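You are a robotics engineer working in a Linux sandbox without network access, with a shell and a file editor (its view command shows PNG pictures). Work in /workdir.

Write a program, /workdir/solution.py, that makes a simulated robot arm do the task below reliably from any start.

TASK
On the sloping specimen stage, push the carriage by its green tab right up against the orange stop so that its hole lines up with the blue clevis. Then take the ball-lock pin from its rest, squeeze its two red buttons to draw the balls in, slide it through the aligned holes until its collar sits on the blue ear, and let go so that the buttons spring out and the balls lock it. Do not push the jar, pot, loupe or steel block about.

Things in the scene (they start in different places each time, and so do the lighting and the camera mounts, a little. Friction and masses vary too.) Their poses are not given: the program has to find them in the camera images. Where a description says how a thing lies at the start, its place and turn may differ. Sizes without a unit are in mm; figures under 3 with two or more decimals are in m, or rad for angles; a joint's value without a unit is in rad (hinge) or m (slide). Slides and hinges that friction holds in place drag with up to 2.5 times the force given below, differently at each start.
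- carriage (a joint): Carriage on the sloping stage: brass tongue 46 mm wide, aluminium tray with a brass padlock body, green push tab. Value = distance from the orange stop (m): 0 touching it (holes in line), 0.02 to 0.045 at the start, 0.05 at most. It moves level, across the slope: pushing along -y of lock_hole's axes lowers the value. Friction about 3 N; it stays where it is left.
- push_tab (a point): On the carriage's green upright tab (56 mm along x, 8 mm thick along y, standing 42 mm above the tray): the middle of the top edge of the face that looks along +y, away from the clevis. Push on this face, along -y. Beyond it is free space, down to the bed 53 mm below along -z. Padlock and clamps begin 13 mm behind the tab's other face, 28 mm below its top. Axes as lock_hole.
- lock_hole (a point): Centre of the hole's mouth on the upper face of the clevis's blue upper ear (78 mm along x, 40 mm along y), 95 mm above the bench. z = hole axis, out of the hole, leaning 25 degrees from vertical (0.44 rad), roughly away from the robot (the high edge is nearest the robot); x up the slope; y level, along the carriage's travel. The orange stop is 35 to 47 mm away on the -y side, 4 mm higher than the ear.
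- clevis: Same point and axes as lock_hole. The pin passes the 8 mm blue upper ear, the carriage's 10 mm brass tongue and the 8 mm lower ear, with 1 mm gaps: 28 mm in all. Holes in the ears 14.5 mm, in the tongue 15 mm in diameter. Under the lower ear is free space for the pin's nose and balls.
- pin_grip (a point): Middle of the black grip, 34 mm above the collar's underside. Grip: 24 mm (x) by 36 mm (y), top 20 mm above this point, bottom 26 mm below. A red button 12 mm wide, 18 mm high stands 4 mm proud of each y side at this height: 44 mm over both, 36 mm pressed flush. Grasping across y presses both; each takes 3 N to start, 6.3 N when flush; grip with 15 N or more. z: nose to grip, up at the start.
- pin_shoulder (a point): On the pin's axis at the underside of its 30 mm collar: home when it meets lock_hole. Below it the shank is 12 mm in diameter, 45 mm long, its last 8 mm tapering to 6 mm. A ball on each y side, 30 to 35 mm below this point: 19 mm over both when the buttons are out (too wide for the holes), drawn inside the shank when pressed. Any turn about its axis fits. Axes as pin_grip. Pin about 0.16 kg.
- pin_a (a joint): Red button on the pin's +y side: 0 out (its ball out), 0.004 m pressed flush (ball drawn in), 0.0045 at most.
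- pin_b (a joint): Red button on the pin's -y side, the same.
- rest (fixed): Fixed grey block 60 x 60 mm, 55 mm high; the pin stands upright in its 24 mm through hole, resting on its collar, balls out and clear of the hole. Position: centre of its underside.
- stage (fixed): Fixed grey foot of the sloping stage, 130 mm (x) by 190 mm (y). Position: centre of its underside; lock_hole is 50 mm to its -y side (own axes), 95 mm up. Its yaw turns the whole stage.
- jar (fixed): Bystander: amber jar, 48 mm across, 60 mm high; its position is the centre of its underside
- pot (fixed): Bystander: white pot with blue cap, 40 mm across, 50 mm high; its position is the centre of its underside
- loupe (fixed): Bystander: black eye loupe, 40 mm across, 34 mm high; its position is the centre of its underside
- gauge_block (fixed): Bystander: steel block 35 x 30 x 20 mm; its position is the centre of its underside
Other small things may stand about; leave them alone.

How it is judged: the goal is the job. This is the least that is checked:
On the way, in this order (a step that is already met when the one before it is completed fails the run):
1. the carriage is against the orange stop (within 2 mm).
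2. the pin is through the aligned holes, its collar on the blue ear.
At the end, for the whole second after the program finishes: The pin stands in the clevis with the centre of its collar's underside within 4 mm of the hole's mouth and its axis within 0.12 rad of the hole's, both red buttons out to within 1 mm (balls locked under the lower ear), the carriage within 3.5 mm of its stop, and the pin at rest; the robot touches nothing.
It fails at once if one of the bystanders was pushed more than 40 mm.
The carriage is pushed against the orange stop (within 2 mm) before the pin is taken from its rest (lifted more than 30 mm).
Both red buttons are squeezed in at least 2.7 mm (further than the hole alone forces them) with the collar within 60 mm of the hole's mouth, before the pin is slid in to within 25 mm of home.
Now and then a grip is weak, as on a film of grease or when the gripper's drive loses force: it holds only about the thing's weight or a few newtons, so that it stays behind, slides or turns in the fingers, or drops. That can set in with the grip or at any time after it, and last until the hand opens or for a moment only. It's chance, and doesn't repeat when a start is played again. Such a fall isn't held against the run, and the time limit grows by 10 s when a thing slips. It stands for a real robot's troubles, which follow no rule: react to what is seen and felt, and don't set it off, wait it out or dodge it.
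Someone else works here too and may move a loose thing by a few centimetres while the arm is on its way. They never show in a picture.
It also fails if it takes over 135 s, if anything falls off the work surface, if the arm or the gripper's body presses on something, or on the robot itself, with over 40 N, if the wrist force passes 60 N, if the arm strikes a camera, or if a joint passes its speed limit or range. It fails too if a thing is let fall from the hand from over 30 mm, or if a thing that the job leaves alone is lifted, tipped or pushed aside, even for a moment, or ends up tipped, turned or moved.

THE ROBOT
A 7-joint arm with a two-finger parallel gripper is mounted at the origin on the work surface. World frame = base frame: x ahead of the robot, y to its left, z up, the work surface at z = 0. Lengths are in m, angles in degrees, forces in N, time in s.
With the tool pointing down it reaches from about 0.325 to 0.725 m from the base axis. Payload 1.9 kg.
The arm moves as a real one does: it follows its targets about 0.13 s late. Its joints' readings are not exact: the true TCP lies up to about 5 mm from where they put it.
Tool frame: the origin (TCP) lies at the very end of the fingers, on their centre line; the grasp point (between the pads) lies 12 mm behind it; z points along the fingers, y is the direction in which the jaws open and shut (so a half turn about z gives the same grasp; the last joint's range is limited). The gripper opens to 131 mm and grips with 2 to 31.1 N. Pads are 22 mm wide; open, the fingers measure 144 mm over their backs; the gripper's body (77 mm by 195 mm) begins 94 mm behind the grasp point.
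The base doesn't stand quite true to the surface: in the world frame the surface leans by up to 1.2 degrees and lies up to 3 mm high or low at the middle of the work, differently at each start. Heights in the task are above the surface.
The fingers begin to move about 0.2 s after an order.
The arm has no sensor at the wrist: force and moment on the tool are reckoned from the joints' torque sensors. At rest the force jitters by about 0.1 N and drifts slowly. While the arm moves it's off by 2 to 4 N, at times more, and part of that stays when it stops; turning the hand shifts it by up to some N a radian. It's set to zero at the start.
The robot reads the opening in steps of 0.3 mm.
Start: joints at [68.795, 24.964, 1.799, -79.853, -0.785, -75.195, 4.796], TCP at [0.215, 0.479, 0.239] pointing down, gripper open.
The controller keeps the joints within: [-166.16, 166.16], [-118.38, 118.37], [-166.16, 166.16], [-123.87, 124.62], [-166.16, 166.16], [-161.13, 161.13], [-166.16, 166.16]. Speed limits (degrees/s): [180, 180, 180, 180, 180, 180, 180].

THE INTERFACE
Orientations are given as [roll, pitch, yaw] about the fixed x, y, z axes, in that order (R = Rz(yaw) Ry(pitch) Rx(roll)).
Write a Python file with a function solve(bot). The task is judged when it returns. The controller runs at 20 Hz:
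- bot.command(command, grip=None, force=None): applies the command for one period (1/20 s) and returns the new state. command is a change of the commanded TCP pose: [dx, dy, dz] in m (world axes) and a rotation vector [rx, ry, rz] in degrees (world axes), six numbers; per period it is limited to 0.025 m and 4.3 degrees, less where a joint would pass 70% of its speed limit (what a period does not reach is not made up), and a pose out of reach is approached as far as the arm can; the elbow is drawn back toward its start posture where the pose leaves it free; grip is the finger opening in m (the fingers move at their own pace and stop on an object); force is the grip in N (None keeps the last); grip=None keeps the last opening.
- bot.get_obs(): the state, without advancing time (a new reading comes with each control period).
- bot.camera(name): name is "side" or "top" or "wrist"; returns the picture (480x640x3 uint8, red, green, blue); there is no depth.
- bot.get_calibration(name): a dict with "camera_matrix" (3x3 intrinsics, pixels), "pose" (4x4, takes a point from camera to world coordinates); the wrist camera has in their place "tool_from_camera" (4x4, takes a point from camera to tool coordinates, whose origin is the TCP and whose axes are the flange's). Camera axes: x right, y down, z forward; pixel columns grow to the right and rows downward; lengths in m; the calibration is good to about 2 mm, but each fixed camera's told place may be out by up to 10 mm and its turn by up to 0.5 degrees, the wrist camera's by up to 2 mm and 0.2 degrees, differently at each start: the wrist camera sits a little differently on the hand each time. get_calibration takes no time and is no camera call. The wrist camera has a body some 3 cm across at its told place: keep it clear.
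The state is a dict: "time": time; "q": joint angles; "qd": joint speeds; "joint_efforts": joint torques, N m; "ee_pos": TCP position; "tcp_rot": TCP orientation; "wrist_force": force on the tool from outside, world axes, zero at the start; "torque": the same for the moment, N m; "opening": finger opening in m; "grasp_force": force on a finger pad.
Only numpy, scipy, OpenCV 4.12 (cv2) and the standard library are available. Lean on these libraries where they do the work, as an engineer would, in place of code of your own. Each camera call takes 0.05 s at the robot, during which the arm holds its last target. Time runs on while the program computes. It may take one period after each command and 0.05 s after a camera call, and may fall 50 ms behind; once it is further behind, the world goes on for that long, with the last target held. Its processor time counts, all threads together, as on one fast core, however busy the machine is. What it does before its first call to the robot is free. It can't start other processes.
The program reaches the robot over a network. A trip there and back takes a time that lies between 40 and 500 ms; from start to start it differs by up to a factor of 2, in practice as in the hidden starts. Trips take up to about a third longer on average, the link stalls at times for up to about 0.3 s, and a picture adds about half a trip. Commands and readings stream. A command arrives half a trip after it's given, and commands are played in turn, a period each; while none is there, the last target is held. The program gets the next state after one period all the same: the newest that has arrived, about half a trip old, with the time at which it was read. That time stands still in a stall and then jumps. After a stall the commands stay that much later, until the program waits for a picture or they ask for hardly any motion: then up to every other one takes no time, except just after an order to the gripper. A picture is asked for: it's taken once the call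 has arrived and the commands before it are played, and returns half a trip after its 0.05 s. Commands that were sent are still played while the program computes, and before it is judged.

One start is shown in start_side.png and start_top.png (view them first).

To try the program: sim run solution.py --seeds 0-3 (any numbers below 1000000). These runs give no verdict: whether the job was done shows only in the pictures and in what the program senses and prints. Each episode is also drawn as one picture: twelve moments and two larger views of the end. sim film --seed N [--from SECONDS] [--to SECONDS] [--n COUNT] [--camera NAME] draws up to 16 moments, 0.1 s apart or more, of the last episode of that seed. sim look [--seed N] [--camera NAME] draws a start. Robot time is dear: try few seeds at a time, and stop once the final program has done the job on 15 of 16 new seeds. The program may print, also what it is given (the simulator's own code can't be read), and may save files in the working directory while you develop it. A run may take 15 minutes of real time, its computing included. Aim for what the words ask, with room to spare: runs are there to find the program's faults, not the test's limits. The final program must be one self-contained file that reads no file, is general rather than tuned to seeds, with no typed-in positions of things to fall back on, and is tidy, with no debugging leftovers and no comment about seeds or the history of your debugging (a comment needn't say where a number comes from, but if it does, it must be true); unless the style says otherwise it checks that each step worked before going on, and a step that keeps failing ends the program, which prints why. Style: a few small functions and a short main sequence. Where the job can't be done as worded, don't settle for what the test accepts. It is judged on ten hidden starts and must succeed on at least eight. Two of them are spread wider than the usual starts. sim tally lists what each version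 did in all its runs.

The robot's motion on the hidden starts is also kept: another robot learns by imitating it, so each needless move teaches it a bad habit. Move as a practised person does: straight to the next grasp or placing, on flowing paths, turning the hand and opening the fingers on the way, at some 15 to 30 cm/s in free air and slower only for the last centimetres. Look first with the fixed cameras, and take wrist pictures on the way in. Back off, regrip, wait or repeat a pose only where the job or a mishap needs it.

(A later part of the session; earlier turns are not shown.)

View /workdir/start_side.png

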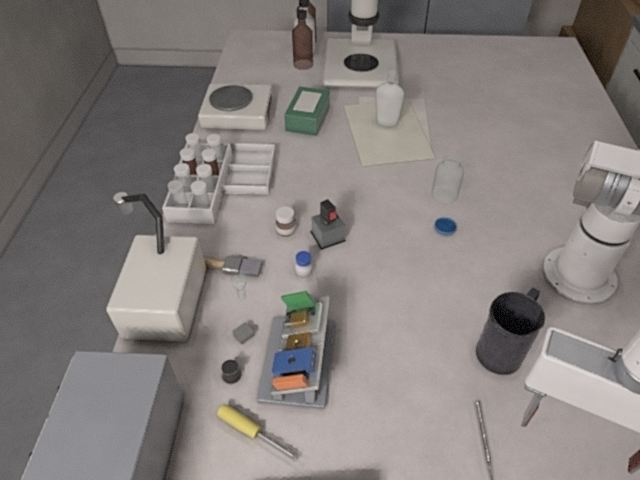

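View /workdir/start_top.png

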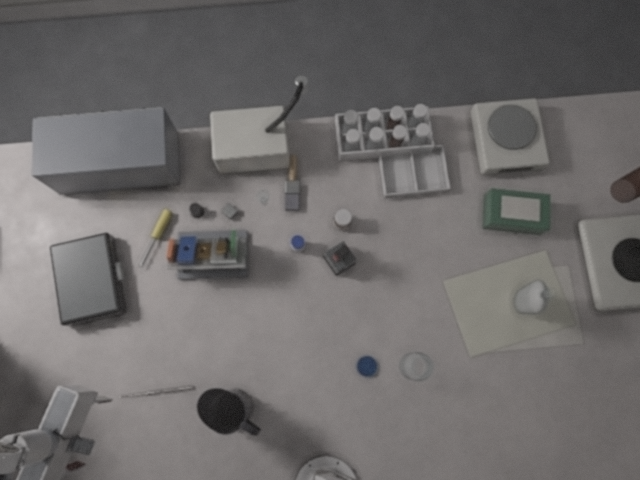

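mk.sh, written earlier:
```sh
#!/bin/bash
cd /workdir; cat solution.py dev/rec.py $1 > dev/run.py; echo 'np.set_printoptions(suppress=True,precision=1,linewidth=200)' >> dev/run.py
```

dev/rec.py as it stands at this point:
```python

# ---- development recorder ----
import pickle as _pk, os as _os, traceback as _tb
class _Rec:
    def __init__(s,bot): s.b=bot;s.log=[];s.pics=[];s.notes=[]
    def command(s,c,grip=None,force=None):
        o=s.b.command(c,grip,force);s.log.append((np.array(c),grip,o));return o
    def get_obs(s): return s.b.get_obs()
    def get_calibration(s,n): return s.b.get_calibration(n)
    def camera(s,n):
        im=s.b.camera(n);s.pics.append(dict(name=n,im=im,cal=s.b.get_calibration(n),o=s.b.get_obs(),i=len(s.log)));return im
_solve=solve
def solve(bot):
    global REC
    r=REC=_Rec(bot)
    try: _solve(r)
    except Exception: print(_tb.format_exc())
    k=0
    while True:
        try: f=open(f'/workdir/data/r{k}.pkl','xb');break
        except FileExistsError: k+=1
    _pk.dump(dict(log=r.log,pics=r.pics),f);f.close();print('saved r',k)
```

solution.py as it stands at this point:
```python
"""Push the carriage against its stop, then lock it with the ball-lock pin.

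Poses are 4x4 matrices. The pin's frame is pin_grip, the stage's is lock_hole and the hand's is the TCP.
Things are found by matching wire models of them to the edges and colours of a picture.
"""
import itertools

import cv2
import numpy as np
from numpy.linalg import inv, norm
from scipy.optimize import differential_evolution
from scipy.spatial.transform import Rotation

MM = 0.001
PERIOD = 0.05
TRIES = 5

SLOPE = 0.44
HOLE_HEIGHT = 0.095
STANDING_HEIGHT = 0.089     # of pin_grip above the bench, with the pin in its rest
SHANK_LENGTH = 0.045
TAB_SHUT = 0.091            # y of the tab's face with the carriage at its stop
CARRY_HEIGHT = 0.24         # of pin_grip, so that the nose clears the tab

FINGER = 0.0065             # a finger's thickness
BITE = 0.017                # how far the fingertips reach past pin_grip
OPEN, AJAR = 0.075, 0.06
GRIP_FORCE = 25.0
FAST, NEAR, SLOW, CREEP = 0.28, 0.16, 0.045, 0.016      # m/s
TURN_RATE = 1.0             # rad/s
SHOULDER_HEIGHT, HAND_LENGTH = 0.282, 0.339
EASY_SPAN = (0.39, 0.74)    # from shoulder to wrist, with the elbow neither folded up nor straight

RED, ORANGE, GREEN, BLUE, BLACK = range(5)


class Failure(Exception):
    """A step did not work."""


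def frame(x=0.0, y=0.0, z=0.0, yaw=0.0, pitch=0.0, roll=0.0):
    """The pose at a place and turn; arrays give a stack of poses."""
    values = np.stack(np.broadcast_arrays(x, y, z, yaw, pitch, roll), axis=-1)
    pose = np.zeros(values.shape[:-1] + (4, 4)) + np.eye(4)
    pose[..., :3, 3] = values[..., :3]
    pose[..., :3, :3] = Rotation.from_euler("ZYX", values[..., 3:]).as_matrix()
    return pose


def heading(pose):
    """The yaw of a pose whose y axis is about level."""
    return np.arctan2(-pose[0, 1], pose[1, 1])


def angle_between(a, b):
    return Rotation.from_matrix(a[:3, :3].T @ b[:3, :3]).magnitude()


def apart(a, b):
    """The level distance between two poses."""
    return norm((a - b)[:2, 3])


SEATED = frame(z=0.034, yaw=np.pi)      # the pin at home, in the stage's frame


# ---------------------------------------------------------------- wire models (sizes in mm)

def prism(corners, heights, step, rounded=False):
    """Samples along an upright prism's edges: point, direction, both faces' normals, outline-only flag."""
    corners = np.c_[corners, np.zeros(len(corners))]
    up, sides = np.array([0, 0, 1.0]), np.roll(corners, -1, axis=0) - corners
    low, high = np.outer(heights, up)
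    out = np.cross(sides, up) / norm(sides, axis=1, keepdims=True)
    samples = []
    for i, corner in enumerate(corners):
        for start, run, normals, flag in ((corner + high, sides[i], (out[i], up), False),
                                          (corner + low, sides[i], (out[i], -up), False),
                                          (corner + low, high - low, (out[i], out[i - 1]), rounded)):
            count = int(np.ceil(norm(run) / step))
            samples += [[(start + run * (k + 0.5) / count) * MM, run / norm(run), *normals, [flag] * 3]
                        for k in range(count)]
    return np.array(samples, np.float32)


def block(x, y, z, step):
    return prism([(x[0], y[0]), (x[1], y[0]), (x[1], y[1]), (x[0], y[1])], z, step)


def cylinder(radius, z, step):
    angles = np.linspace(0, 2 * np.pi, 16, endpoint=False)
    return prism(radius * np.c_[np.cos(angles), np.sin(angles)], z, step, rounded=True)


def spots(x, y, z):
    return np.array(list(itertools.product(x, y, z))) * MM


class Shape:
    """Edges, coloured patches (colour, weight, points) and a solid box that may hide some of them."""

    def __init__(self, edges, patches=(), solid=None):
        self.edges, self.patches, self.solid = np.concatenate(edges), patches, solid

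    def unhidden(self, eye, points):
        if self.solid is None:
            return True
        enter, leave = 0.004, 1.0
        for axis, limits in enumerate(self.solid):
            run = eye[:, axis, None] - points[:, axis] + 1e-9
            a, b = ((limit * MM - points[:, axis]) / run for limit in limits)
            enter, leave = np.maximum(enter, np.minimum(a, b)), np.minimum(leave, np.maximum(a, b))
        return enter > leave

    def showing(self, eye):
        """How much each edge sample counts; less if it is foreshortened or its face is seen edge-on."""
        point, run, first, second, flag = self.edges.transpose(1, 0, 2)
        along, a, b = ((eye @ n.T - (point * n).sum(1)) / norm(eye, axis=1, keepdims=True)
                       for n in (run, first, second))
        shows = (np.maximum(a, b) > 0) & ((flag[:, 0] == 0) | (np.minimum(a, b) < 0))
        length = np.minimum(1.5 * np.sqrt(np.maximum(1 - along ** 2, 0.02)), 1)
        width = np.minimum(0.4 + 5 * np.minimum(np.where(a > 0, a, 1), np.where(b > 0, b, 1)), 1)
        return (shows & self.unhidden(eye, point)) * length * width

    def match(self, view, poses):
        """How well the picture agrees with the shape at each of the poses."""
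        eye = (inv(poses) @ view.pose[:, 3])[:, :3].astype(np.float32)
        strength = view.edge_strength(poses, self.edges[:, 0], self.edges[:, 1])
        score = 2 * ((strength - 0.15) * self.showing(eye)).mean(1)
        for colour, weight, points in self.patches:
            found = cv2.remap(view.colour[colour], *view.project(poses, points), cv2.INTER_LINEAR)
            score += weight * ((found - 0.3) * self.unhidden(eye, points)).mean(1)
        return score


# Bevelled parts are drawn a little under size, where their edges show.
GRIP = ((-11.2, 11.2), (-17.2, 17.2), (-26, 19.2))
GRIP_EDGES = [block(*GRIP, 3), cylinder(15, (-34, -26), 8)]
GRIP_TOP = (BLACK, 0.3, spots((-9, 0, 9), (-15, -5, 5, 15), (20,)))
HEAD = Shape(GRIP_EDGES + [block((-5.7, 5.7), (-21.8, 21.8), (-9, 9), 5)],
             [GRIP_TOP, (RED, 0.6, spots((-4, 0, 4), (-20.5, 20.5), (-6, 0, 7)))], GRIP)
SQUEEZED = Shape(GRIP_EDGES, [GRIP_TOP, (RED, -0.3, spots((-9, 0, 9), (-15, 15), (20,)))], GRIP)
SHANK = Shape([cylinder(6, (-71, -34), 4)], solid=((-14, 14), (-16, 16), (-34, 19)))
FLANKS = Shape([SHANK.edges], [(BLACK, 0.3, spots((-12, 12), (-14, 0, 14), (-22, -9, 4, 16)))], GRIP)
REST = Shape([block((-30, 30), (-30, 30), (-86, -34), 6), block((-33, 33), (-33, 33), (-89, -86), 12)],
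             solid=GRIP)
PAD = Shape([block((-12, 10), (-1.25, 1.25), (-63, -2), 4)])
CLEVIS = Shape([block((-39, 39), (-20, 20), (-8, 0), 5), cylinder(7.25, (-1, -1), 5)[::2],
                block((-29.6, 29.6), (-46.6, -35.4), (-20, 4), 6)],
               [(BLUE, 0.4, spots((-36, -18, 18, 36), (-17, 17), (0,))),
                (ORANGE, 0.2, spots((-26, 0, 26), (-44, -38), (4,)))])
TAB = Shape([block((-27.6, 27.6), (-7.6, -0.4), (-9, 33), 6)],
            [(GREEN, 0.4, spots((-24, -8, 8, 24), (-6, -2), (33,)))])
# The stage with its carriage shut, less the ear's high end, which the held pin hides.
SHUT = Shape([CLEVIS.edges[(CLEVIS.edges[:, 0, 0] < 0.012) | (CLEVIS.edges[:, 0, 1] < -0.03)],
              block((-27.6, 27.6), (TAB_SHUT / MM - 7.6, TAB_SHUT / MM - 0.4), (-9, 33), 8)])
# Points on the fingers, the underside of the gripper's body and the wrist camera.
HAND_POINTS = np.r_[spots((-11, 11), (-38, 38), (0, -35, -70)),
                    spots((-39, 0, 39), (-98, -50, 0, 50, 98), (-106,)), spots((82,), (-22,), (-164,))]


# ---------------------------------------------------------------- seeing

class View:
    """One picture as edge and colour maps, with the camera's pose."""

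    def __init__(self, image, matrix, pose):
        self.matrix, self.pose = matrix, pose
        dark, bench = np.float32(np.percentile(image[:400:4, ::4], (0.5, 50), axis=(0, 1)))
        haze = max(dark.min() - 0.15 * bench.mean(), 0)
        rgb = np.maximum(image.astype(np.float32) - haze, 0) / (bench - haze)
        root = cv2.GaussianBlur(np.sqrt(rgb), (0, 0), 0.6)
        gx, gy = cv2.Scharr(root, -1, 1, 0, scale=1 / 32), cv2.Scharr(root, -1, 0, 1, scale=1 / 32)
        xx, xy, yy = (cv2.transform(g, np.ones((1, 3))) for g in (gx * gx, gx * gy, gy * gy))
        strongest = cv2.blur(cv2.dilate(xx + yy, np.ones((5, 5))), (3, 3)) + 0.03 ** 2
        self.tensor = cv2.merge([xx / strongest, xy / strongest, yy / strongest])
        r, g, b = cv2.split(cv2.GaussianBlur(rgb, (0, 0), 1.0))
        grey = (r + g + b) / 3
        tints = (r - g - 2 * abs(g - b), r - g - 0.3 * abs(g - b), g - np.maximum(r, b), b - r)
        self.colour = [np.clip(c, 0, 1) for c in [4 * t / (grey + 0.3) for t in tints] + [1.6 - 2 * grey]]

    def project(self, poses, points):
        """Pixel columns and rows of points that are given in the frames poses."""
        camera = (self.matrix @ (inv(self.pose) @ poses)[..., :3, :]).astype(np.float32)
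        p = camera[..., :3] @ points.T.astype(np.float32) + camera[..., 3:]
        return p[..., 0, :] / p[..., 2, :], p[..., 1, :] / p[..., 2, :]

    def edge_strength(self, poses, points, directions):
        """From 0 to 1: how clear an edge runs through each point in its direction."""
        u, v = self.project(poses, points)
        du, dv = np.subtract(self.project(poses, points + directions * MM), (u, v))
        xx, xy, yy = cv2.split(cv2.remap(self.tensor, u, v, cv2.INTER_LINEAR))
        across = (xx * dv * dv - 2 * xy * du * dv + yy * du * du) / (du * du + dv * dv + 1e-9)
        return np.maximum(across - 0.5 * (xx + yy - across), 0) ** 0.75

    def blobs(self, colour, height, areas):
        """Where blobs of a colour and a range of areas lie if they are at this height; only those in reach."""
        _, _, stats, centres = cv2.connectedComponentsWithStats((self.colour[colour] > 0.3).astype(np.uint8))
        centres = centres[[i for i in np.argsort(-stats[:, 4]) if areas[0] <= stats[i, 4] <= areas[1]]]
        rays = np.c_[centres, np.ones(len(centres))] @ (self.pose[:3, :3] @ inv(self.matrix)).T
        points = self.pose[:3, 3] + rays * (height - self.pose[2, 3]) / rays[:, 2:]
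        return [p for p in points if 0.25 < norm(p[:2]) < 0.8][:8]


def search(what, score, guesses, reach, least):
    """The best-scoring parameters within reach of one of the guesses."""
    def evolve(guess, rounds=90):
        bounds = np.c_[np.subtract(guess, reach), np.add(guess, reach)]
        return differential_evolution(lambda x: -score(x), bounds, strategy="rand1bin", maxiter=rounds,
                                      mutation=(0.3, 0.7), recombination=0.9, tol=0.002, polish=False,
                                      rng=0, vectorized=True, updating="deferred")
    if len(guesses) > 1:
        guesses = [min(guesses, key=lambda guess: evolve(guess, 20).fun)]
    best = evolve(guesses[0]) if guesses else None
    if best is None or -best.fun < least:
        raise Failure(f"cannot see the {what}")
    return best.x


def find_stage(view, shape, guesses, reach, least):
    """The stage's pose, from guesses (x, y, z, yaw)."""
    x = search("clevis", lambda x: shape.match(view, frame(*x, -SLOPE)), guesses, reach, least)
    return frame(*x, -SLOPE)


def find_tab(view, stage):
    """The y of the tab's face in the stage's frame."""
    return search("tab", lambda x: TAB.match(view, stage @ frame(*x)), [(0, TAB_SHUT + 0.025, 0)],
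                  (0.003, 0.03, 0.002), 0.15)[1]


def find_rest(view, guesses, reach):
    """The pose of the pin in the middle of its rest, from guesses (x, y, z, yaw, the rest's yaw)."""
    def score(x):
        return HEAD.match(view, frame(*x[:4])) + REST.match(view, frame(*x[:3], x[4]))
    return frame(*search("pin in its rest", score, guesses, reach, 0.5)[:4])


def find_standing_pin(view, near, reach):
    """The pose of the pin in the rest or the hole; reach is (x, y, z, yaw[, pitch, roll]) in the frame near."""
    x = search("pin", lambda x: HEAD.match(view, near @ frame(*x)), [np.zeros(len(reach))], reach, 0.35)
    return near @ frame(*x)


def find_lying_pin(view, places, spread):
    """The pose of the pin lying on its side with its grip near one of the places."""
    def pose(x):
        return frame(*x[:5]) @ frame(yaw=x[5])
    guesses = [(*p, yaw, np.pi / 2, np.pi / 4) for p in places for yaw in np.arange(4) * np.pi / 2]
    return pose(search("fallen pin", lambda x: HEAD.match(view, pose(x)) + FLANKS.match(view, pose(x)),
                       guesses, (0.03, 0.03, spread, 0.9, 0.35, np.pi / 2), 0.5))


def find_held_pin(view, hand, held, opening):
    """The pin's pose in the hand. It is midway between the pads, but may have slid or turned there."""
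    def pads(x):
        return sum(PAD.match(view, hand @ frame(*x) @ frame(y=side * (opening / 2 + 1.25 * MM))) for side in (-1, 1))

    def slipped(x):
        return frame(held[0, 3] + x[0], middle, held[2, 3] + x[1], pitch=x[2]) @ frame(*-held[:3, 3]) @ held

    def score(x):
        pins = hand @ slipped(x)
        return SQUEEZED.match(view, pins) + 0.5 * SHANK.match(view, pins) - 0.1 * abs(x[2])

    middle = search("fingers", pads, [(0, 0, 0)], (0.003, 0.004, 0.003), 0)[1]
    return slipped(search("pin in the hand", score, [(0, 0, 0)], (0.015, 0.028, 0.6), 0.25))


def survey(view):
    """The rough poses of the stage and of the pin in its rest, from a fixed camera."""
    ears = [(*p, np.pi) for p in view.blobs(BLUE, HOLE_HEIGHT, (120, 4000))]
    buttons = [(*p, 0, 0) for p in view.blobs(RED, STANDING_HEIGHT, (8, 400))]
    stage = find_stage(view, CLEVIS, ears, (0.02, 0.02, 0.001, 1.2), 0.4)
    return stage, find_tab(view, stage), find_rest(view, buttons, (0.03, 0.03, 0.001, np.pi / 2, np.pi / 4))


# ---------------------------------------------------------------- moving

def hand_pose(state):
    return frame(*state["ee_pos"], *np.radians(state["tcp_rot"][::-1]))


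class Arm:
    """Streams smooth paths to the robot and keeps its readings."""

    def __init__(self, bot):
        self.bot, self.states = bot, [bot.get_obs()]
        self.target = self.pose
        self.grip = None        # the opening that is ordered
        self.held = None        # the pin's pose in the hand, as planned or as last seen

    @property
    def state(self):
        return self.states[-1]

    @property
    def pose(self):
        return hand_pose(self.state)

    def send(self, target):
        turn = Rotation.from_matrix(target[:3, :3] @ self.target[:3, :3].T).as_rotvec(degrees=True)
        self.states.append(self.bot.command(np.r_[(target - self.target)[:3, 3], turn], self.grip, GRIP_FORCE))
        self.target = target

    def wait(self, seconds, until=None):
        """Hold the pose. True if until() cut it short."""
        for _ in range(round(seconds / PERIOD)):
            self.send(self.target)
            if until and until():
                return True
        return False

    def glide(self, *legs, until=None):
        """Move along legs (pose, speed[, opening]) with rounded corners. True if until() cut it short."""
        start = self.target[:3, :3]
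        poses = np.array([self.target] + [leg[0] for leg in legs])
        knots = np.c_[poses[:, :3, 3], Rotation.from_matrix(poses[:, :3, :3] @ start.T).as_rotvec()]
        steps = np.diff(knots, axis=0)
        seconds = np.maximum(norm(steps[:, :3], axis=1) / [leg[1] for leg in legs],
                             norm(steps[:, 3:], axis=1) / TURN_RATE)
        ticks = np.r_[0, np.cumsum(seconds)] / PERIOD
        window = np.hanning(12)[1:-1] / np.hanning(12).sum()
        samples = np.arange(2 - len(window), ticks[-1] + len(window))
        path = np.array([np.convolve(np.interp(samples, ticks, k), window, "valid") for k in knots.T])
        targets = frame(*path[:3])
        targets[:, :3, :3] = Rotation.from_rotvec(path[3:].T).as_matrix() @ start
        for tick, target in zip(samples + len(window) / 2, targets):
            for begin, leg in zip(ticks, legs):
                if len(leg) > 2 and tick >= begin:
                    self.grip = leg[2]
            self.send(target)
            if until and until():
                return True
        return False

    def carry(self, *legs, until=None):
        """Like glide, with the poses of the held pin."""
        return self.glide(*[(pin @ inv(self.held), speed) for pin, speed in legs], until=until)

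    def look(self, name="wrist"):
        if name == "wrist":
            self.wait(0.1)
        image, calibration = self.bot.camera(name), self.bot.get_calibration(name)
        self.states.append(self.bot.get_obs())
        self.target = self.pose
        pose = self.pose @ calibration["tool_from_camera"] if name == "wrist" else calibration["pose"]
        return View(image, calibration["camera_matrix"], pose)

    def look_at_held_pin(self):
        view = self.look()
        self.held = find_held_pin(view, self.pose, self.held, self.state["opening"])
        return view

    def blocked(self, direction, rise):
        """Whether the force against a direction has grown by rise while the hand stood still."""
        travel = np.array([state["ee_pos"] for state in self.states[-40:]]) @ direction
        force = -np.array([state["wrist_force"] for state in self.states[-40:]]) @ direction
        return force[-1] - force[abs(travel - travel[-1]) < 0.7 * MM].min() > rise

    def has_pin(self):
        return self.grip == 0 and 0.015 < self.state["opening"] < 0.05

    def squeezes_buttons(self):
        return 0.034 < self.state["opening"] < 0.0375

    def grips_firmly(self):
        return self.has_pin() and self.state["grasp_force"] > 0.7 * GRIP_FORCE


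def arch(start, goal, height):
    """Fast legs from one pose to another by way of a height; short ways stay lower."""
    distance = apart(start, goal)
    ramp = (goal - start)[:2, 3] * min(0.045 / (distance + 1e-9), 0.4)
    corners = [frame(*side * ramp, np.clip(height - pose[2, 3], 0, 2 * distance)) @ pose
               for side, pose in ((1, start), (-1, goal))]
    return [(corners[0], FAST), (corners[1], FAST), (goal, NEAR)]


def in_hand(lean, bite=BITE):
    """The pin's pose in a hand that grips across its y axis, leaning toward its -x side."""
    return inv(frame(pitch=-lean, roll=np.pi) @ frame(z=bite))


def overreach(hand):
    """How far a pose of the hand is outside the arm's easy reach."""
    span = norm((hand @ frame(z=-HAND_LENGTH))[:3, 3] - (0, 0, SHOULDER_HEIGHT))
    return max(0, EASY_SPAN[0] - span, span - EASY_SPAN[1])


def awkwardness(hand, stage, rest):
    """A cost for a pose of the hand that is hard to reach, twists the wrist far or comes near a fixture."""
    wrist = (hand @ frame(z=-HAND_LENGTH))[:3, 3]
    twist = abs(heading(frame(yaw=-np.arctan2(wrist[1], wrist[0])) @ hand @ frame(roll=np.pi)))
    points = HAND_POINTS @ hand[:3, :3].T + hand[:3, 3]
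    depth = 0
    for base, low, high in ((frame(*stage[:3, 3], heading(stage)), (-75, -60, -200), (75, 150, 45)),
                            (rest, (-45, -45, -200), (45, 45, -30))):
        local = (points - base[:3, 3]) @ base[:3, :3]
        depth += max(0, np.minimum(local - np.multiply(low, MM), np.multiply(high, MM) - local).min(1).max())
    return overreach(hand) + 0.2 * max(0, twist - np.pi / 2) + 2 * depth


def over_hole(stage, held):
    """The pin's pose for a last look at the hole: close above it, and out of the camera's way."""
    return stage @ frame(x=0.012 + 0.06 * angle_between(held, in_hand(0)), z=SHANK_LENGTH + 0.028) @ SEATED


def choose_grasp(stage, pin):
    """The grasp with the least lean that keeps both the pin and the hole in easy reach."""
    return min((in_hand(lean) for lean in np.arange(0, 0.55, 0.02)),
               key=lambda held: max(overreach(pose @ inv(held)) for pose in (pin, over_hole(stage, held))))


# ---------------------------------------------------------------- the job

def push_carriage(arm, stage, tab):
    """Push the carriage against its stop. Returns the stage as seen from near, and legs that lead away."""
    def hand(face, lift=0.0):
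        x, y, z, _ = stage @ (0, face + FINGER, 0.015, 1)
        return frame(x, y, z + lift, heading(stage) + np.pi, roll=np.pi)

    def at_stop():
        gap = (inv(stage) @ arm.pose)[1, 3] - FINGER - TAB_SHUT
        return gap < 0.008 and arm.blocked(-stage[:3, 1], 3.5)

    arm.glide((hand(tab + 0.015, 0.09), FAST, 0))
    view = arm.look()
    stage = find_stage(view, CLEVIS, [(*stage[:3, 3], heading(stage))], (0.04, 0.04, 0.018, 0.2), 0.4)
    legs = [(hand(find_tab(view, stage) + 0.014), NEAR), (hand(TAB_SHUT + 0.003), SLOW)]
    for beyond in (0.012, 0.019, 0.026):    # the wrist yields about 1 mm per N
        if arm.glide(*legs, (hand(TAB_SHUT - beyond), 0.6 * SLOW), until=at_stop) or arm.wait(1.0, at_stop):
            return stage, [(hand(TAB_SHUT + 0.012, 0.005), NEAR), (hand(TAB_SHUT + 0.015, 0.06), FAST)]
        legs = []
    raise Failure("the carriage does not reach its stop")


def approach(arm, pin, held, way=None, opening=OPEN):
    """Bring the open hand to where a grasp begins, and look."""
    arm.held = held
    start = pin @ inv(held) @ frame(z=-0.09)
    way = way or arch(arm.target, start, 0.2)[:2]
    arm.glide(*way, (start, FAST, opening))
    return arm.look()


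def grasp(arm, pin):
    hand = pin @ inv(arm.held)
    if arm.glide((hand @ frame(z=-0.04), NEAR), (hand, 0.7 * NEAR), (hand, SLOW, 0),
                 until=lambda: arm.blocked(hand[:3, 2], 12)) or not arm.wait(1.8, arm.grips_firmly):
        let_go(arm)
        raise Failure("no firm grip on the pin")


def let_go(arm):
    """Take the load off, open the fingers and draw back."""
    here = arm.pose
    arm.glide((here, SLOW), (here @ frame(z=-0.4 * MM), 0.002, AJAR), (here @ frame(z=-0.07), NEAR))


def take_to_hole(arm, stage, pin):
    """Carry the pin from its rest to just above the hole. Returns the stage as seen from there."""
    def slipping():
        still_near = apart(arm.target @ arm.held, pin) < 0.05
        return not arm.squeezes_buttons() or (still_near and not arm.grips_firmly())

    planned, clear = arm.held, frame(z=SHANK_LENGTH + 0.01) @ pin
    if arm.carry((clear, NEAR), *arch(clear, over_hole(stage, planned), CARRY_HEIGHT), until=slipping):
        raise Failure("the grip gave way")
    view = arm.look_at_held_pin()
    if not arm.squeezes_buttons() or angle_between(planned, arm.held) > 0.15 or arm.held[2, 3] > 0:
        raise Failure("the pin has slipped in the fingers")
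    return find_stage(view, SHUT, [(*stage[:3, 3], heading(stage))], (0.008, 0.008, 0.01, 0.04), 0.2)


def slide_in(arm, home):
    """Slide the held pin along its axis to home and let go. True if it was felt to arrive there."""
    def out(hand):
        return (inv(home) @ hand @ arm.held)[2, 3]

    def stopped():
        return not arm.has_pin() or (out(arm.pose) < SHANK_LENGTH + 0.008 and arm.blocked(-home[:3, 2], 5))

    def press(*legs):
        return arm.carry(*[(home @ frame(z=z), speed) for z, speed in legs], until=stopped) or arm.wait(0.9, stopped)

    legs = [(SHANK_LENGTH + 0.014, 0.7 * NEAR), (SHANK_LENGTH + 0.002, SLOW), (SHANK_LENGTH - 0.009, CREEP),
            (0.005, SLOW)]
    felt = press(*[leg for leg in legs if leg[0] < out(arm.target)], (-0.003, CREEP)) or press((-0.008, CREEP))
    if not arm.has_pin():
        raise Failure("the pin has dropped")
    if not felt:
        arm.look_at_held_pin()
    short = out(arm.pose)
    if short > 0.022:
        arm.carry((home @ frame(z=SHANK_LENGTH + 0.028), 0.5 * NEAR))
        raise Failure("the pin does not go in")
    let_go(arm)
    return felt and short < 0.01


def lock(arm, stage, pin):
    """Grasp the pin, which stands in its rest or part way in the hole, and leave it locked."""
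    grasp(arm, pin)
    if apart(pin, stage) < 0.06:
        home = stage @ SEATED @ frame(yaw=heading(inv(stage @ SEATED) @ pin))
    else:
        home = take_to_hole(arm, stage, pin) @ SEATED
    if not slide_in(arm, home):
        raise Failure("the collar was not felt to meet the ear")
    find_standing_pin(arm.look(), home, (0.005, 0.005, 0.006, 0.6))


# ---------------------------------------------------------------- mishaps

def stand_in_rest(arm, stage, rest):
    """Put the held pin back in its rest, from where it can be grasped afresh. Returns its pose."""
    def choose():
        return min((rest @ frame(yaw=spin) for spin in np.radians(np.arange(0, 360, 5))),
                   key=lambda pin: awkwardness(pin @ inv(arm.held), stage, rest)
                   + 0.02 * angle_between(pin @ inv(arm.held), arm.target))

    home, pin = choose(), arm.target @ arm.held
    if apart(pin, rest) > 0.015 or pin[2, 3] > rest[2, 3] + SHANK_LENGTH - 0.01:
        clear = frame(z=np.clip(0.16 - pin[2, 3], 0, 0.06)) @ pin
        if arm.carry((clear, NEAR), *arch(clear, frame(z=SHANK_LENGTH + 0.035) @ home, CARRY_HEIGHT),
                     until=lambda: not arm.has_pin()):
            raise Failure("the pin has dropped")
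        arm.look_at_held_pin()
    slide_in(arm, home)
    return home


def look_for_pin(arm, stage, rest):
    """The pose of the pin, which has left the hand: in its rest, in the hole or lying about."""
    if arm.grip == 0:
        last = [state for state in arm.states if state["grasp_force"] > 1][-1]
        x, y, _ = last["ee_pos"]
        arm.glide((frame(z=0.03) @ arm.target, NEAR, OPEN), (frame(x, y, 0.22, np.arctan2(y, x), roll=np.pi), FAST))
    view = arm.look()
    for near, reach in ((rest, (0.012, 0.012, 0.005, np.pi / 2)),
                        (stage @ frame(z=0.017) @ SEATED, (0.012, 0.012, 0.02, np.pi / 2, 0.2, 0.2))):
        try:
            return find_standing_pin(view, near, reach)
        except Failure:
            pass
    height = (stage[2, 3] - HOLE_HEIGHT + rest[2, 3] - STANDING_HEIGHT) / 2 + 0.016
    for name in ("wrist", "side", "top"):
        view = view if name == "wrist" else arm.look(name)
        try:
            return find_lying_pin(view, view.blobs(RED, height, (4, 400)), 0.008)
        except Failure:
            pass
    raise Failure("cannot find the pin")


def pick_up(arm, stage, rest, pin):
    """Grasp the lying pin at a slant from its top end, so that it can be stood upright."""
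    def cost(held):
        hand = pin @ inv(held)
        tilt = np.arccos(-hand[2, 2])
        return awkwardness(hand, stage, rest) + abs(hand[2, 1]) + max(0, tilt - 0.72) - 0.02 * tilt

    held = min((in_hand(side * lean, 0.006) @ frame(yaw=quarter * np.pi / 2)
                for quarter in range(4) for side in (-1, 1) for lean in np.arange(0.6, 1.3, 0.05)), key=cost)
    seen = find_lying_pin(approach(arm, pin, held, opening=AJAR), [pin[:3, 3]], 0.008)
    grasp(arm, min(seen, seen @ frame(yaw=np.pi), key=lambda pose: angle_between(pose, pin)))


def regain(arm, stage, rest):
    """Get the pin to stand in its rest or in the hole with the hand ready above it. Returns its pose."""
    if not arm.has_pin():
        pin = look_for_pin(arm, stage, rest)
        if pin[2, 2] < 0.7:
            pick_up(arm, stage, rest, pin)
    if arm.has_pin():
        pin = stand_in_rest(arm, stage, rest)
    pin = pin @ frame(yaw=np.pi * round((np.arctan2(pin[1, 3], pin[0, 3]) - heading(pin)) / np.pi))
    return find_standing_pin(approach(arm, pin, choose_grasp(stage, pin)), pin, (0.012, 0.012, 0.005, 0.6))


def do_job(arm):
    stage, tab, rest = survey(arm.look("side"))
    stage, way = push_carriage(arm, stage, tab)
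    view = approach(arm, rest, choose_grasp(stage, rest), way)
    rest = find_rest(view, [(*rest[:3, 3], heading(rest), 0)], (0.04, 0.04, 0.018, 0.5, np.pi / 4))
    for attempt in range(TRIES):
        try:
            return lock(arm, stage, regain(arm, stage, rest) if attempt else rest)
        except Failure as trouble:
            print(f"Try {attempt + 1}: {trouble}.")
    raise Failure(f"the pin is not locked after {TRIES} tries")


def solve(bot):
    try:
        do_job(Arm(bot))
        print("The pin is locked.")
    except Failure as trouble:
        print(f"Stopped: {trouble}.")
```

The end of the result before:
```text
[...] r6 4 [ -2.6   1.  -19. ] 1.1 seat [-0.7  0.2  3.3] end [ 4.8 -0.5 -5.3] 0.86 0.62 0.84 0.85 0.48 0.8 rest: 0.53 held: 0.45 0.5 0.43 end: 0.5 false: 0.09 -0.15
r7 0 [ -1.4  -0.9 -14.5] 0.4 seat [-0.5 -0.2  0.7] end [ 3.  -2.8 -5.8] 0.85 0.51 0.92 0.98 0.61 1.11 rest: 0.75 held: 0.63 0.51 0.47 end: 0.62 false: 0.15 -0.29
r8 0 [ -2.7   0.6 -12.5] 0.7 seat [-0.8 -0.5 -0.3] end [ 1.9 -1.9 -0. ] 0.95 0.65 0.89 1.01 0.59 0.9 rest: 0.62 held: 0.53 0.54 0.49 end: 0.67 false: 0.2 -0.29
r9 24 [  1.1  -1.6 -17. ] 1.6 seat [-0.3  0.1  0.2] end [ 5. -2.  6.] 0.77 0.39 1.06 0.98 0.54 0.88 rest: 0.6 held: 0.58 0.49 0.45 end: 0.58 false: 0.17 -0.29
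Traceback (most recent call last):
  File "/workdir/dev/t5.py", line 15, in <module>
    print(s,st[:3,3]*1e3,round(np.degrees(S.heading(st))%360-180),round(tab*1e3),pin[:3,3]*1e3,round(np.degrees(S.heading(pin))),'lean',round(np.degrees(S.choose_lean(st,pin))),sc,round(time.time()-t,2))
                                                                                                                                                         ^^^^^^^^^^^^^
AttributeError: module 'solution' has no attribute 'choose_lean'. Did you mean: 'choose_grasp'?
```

```bash
cd /workdir; sed -i 's/home, (0.005, 0.005, 0.006, 0.6))/home, (0.008, 0.008, 0.008, 0.6))/' solution.py
cat > dev/fault.py <<'E'

# ---- development fault injection ----
_cmd=_Rec.command
def _faulty(s,c,grip=None,force=None):
    o=s.log[-1][2] if s.log else None
    if not hasattr(s,'t0') and o and o['grasp_force']>20 and .03<o['opening']<.04: s.t0=len(s.log)
    if hasattr(s,'t0') and not hasattr(s,'over'):
        k=len(s.log)-s.t0-FAULT[1]
        if k>=0:
            if FAULT[0]=='drop':
                if k<8: grip=.05
                else: s.over=1
            elif grip: s.over=1
            else: force=FAULT[2]
    return _cmd(s,c,grip,force)
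_Rec.command=_faulty
E
cat > dev/frun.sh <<'E'
#!/bin/bash
cd /workdir; dev/mk.sh dev/fault.py; echo "FAULT=$2" >> dev/run.py; sim run dev/run.py --seeds $1
E
chmod +x dev/frun.sh; dev/frun.sh 12-13 "('drop',18)"
```

```text
seed 12: stopped at 24.92 s: the force at the wrist passed 60 N (24.92 s, 3.08 s of it while the program computed)
  peaks (forces smoothed over 0.04 s; joint_speed as a share of its limit): {'wrist_N': 62.5, 'joint_speed': 0.45}
  printed:
    Try 1: the grip gave way.
    Try 2: the pin has dropped.
seed 13: stopped at 22.67 s: the force at the wrist passed 60 N (22.67 s, 3.08 s of it while the program computed)
  peaks (forces smoothed over 0.04 s; joint_speed as a share of its limit): {'wrist_N': 60.24, 'joint_speed': 0.46}
  printed:
    Try 1: the grip gave way.
    Try 2: the pin has dropped.
seed 12 drawn, picture: /workdir/pics/film_15_12.png
seed 13 drawn, picture: /workdir/pics/film_15_13.png
2 run
```

View /workdir/pics/film_15_12.png

View /workdir/pics/film_15_13.png

```bash
cd /workdir; ls data
```

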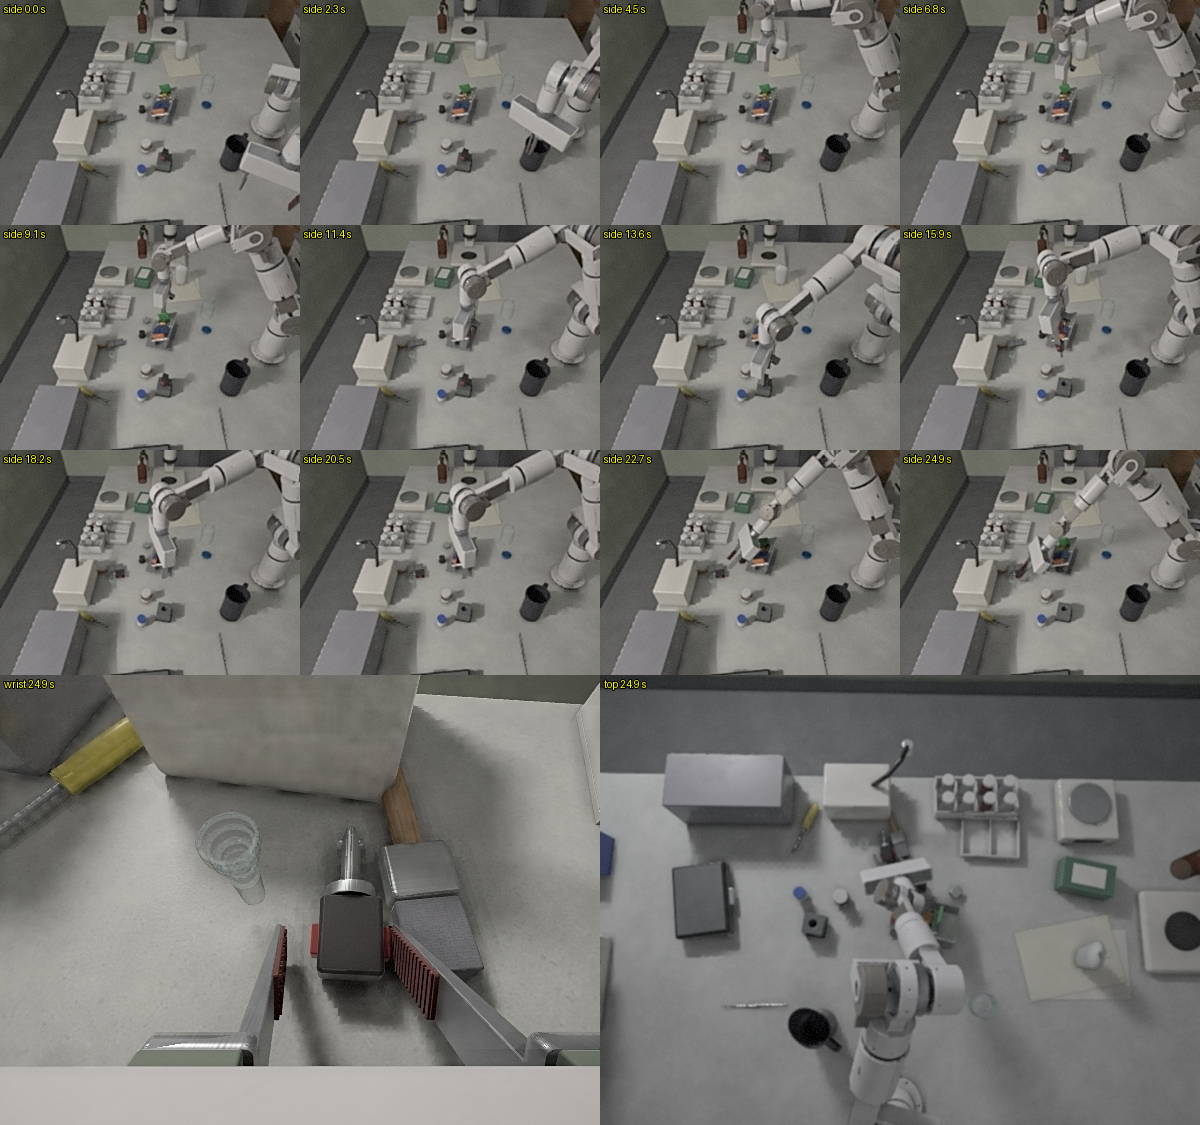

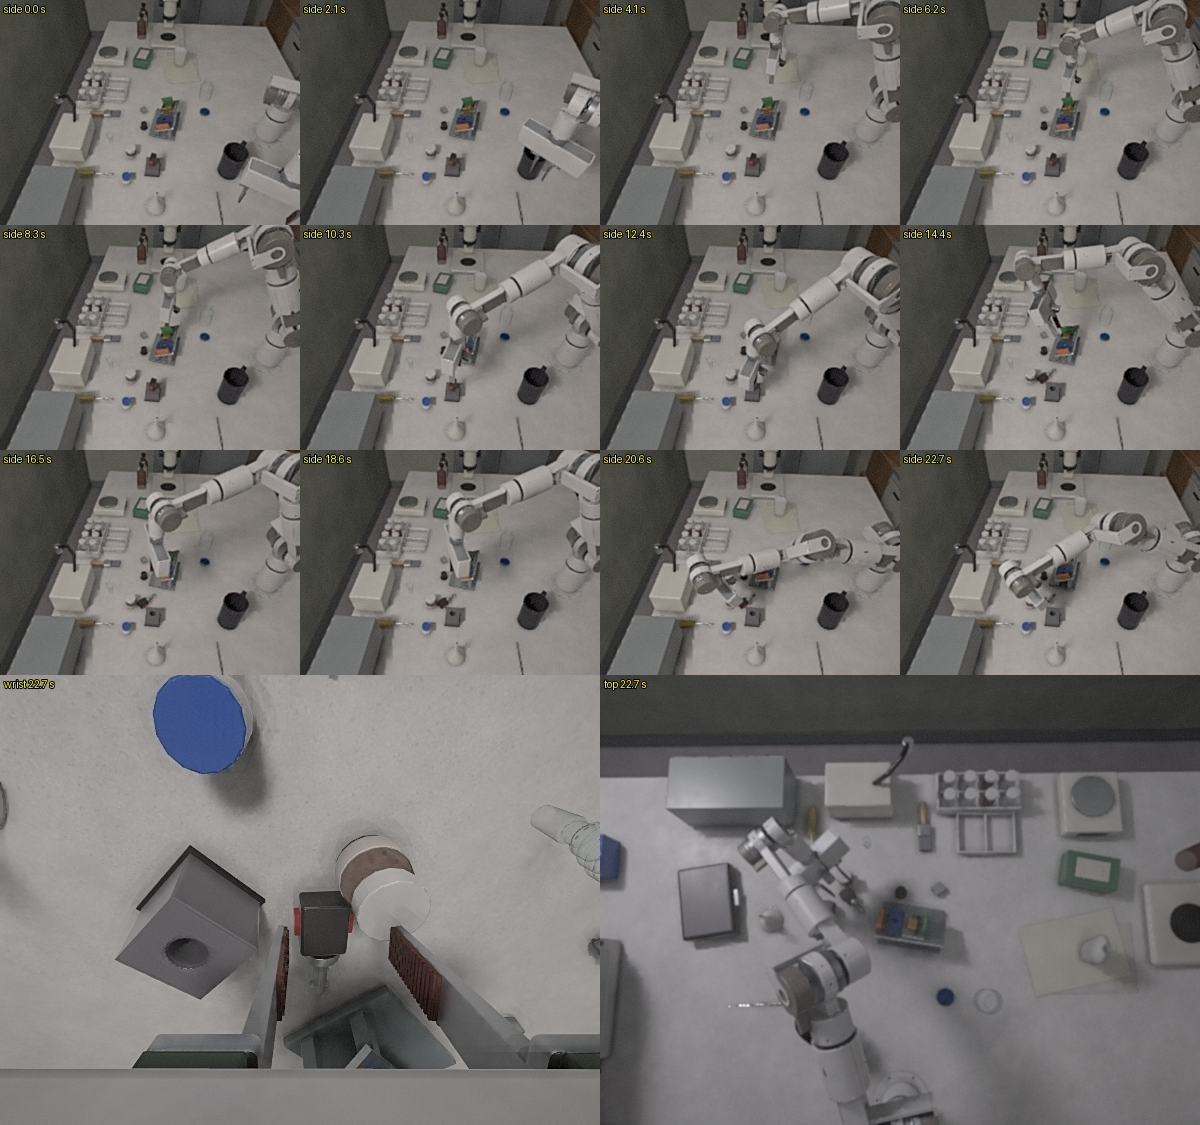

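```text
e0.pkl
e1.pkl
look
p0.pkl
r0.pkl
r1.pkl
r2.pkl
r3.pkl
r4.pkl
r5.pkl
r6.pkl
r7.pkl
r8.pkl
r9.pkl
```

```bash
cd /workdir; python3 - <<'E'
s=open('solution.py').read()
s=s.replace('''def grasp(arm, pin):
    hand = pin @ inv(arm.held)
    if arm.glide((hand @ frame(z=-0.04), NEAR), (hand, 0.7 * NEAR), (hand, SLOW, 0),
                 until=lambda: arm.blocked(hand[:3, 2], 12)) or not arm.wait(1.8, arm.grips_firmly):
''','''def grasp(arm, pin, speed=0.8 * NEAR):
    hand = pin @ inv(arm.held)
    if arm.glide((hand @ frame(z=-0.075), NEAR), (hand, speed), (hand, speed, 0),
                 until=lambda: arm.blocked(hand[:3, 2], 8)) or not arm.wait(1.8, arm.grips_firmly):
''')
s=s.replace("angle_between(pose, pin)))\n","angle_between(pose, pin)), CREEP)\n")
s=s.replace('''    if not arm.has_pin():
        pin = look_for_pin''','''    arm.wait(0.3)
    if not arm.has_pin():
        pin = look_for_pin''')
s=s.replace("(hand @ frame(z=-0.075), NEAR), (hand, speed)","(hand @ frame(z=-0.045), 1.3 * speed), (hand, speed)")
open('solution.py','w').write(s)
s=open('dev/rec.py').read()
a=s.index("_solve=solve")
s=s[:a].replace("i=len(s.log)));return im","i=len(s.log)));return im\n    def save(s): _pk.dump(dict(log=s.log,pics=s.pics),open(s.path,'wb'))").replace("s.log.append((np.array(c),grip,o));return o","s.log.append((np.array(c),grip,o))\n        if len(s.log)%10==0 and s.pics[4:]: s.save()\n        return o")+'''_solve=solve
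def solve(bot):
    r=_Rec(bot);k=0
    while True:
        try: r.path=f'/workdir/data/r{k}.pkl';open(r.path,'xb').close();break
        except FileExistsError: k+=1
    print('log r%d'%k)
    try: _solve(r)
    except Exception: print(_tb.format_exc()[-600:])
    r.save()
'''
open('dev/rec.py','w').write(s)
E
dev/mk.sh; sim run dev/run.py --seeds 14-21 | grep -v drawn
```

```text
seed 14: ran (42.82 s, 1.38 s of it while the program computed)
  peaks (forces smoothed over 0.04 s; joint_speed as a share of its limit): {'wrist_N': 32.96, 'joint_speed': 0.48}
  printed:
    log r11
    Try 1: the pin does not go in.
    The pin is locked.
seed 15: ran (23.16 s, 0.94 s of it while the program computed)
  peaks (forces smoothed over 0.04 s; joint_speed as a share of its limit): {'wrist_N': 18.97, 'joint_speed': 0.27}
  printed:
    log r13
    The pin is locked.
seed 16: ran (32.17 s, 0.98 s of it while the program computed)
  peaks (forces smoothed over 0.04 s; joint_speed as a share of its limit): {'wrist_N': 18.62, 'joint_speed': 0.24}
  printed:
    log r10
    Try 1: the grip gave way.
    The pin is locked.
seed 17: ran (23.44 s, 0.79 s of it while the program computed)
  peaks (forces smoothed over 0.04 s; joint_speed as a share of its limit): {'wrist_N': 13.26, 'joint_speed': 0.29}
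  printed:
    log r12
    The pin is locked.
seed 18: ran (25.43 s, 0.96 s of it while the program computed)
  peaks (forces smoothed over 0.04 s; joint_speed as a share of its limit): {'wrist_N': 14.62, 'joint_speed': 0.27}
  printed:
    log r14
    The pin is locked.
seed 19: ran (23.41 s, 1.02 s of it while the program computed)
  peaks (forces smoothed over 0.04 s; joint_speed as a share of its limit): {'wrist_N': 16.02, 'joint_speed': 0.38}
  printed:
    log r15
    The pin is locked.
seed 20: ran (23.57 s, 0.98 s of it while the program computed)
  peaks (forces smoothed over 0.04 s; joint_speed as a share of its limit): {'wrist_N': 19.95, 'joint_speed': 0.26}
  printed:
    log r16
    The pin is locked.
seed 21: ran (21.01 s, 0.95 s of it while the program computed)
  peaks (forces smoothed over 0.04 s; joint_speed as a share of its limit): {'wrist_N': 15.94, 'joint_speed': 0.4}
  printed:
    log r17
    The pin is locked.
8 run
```

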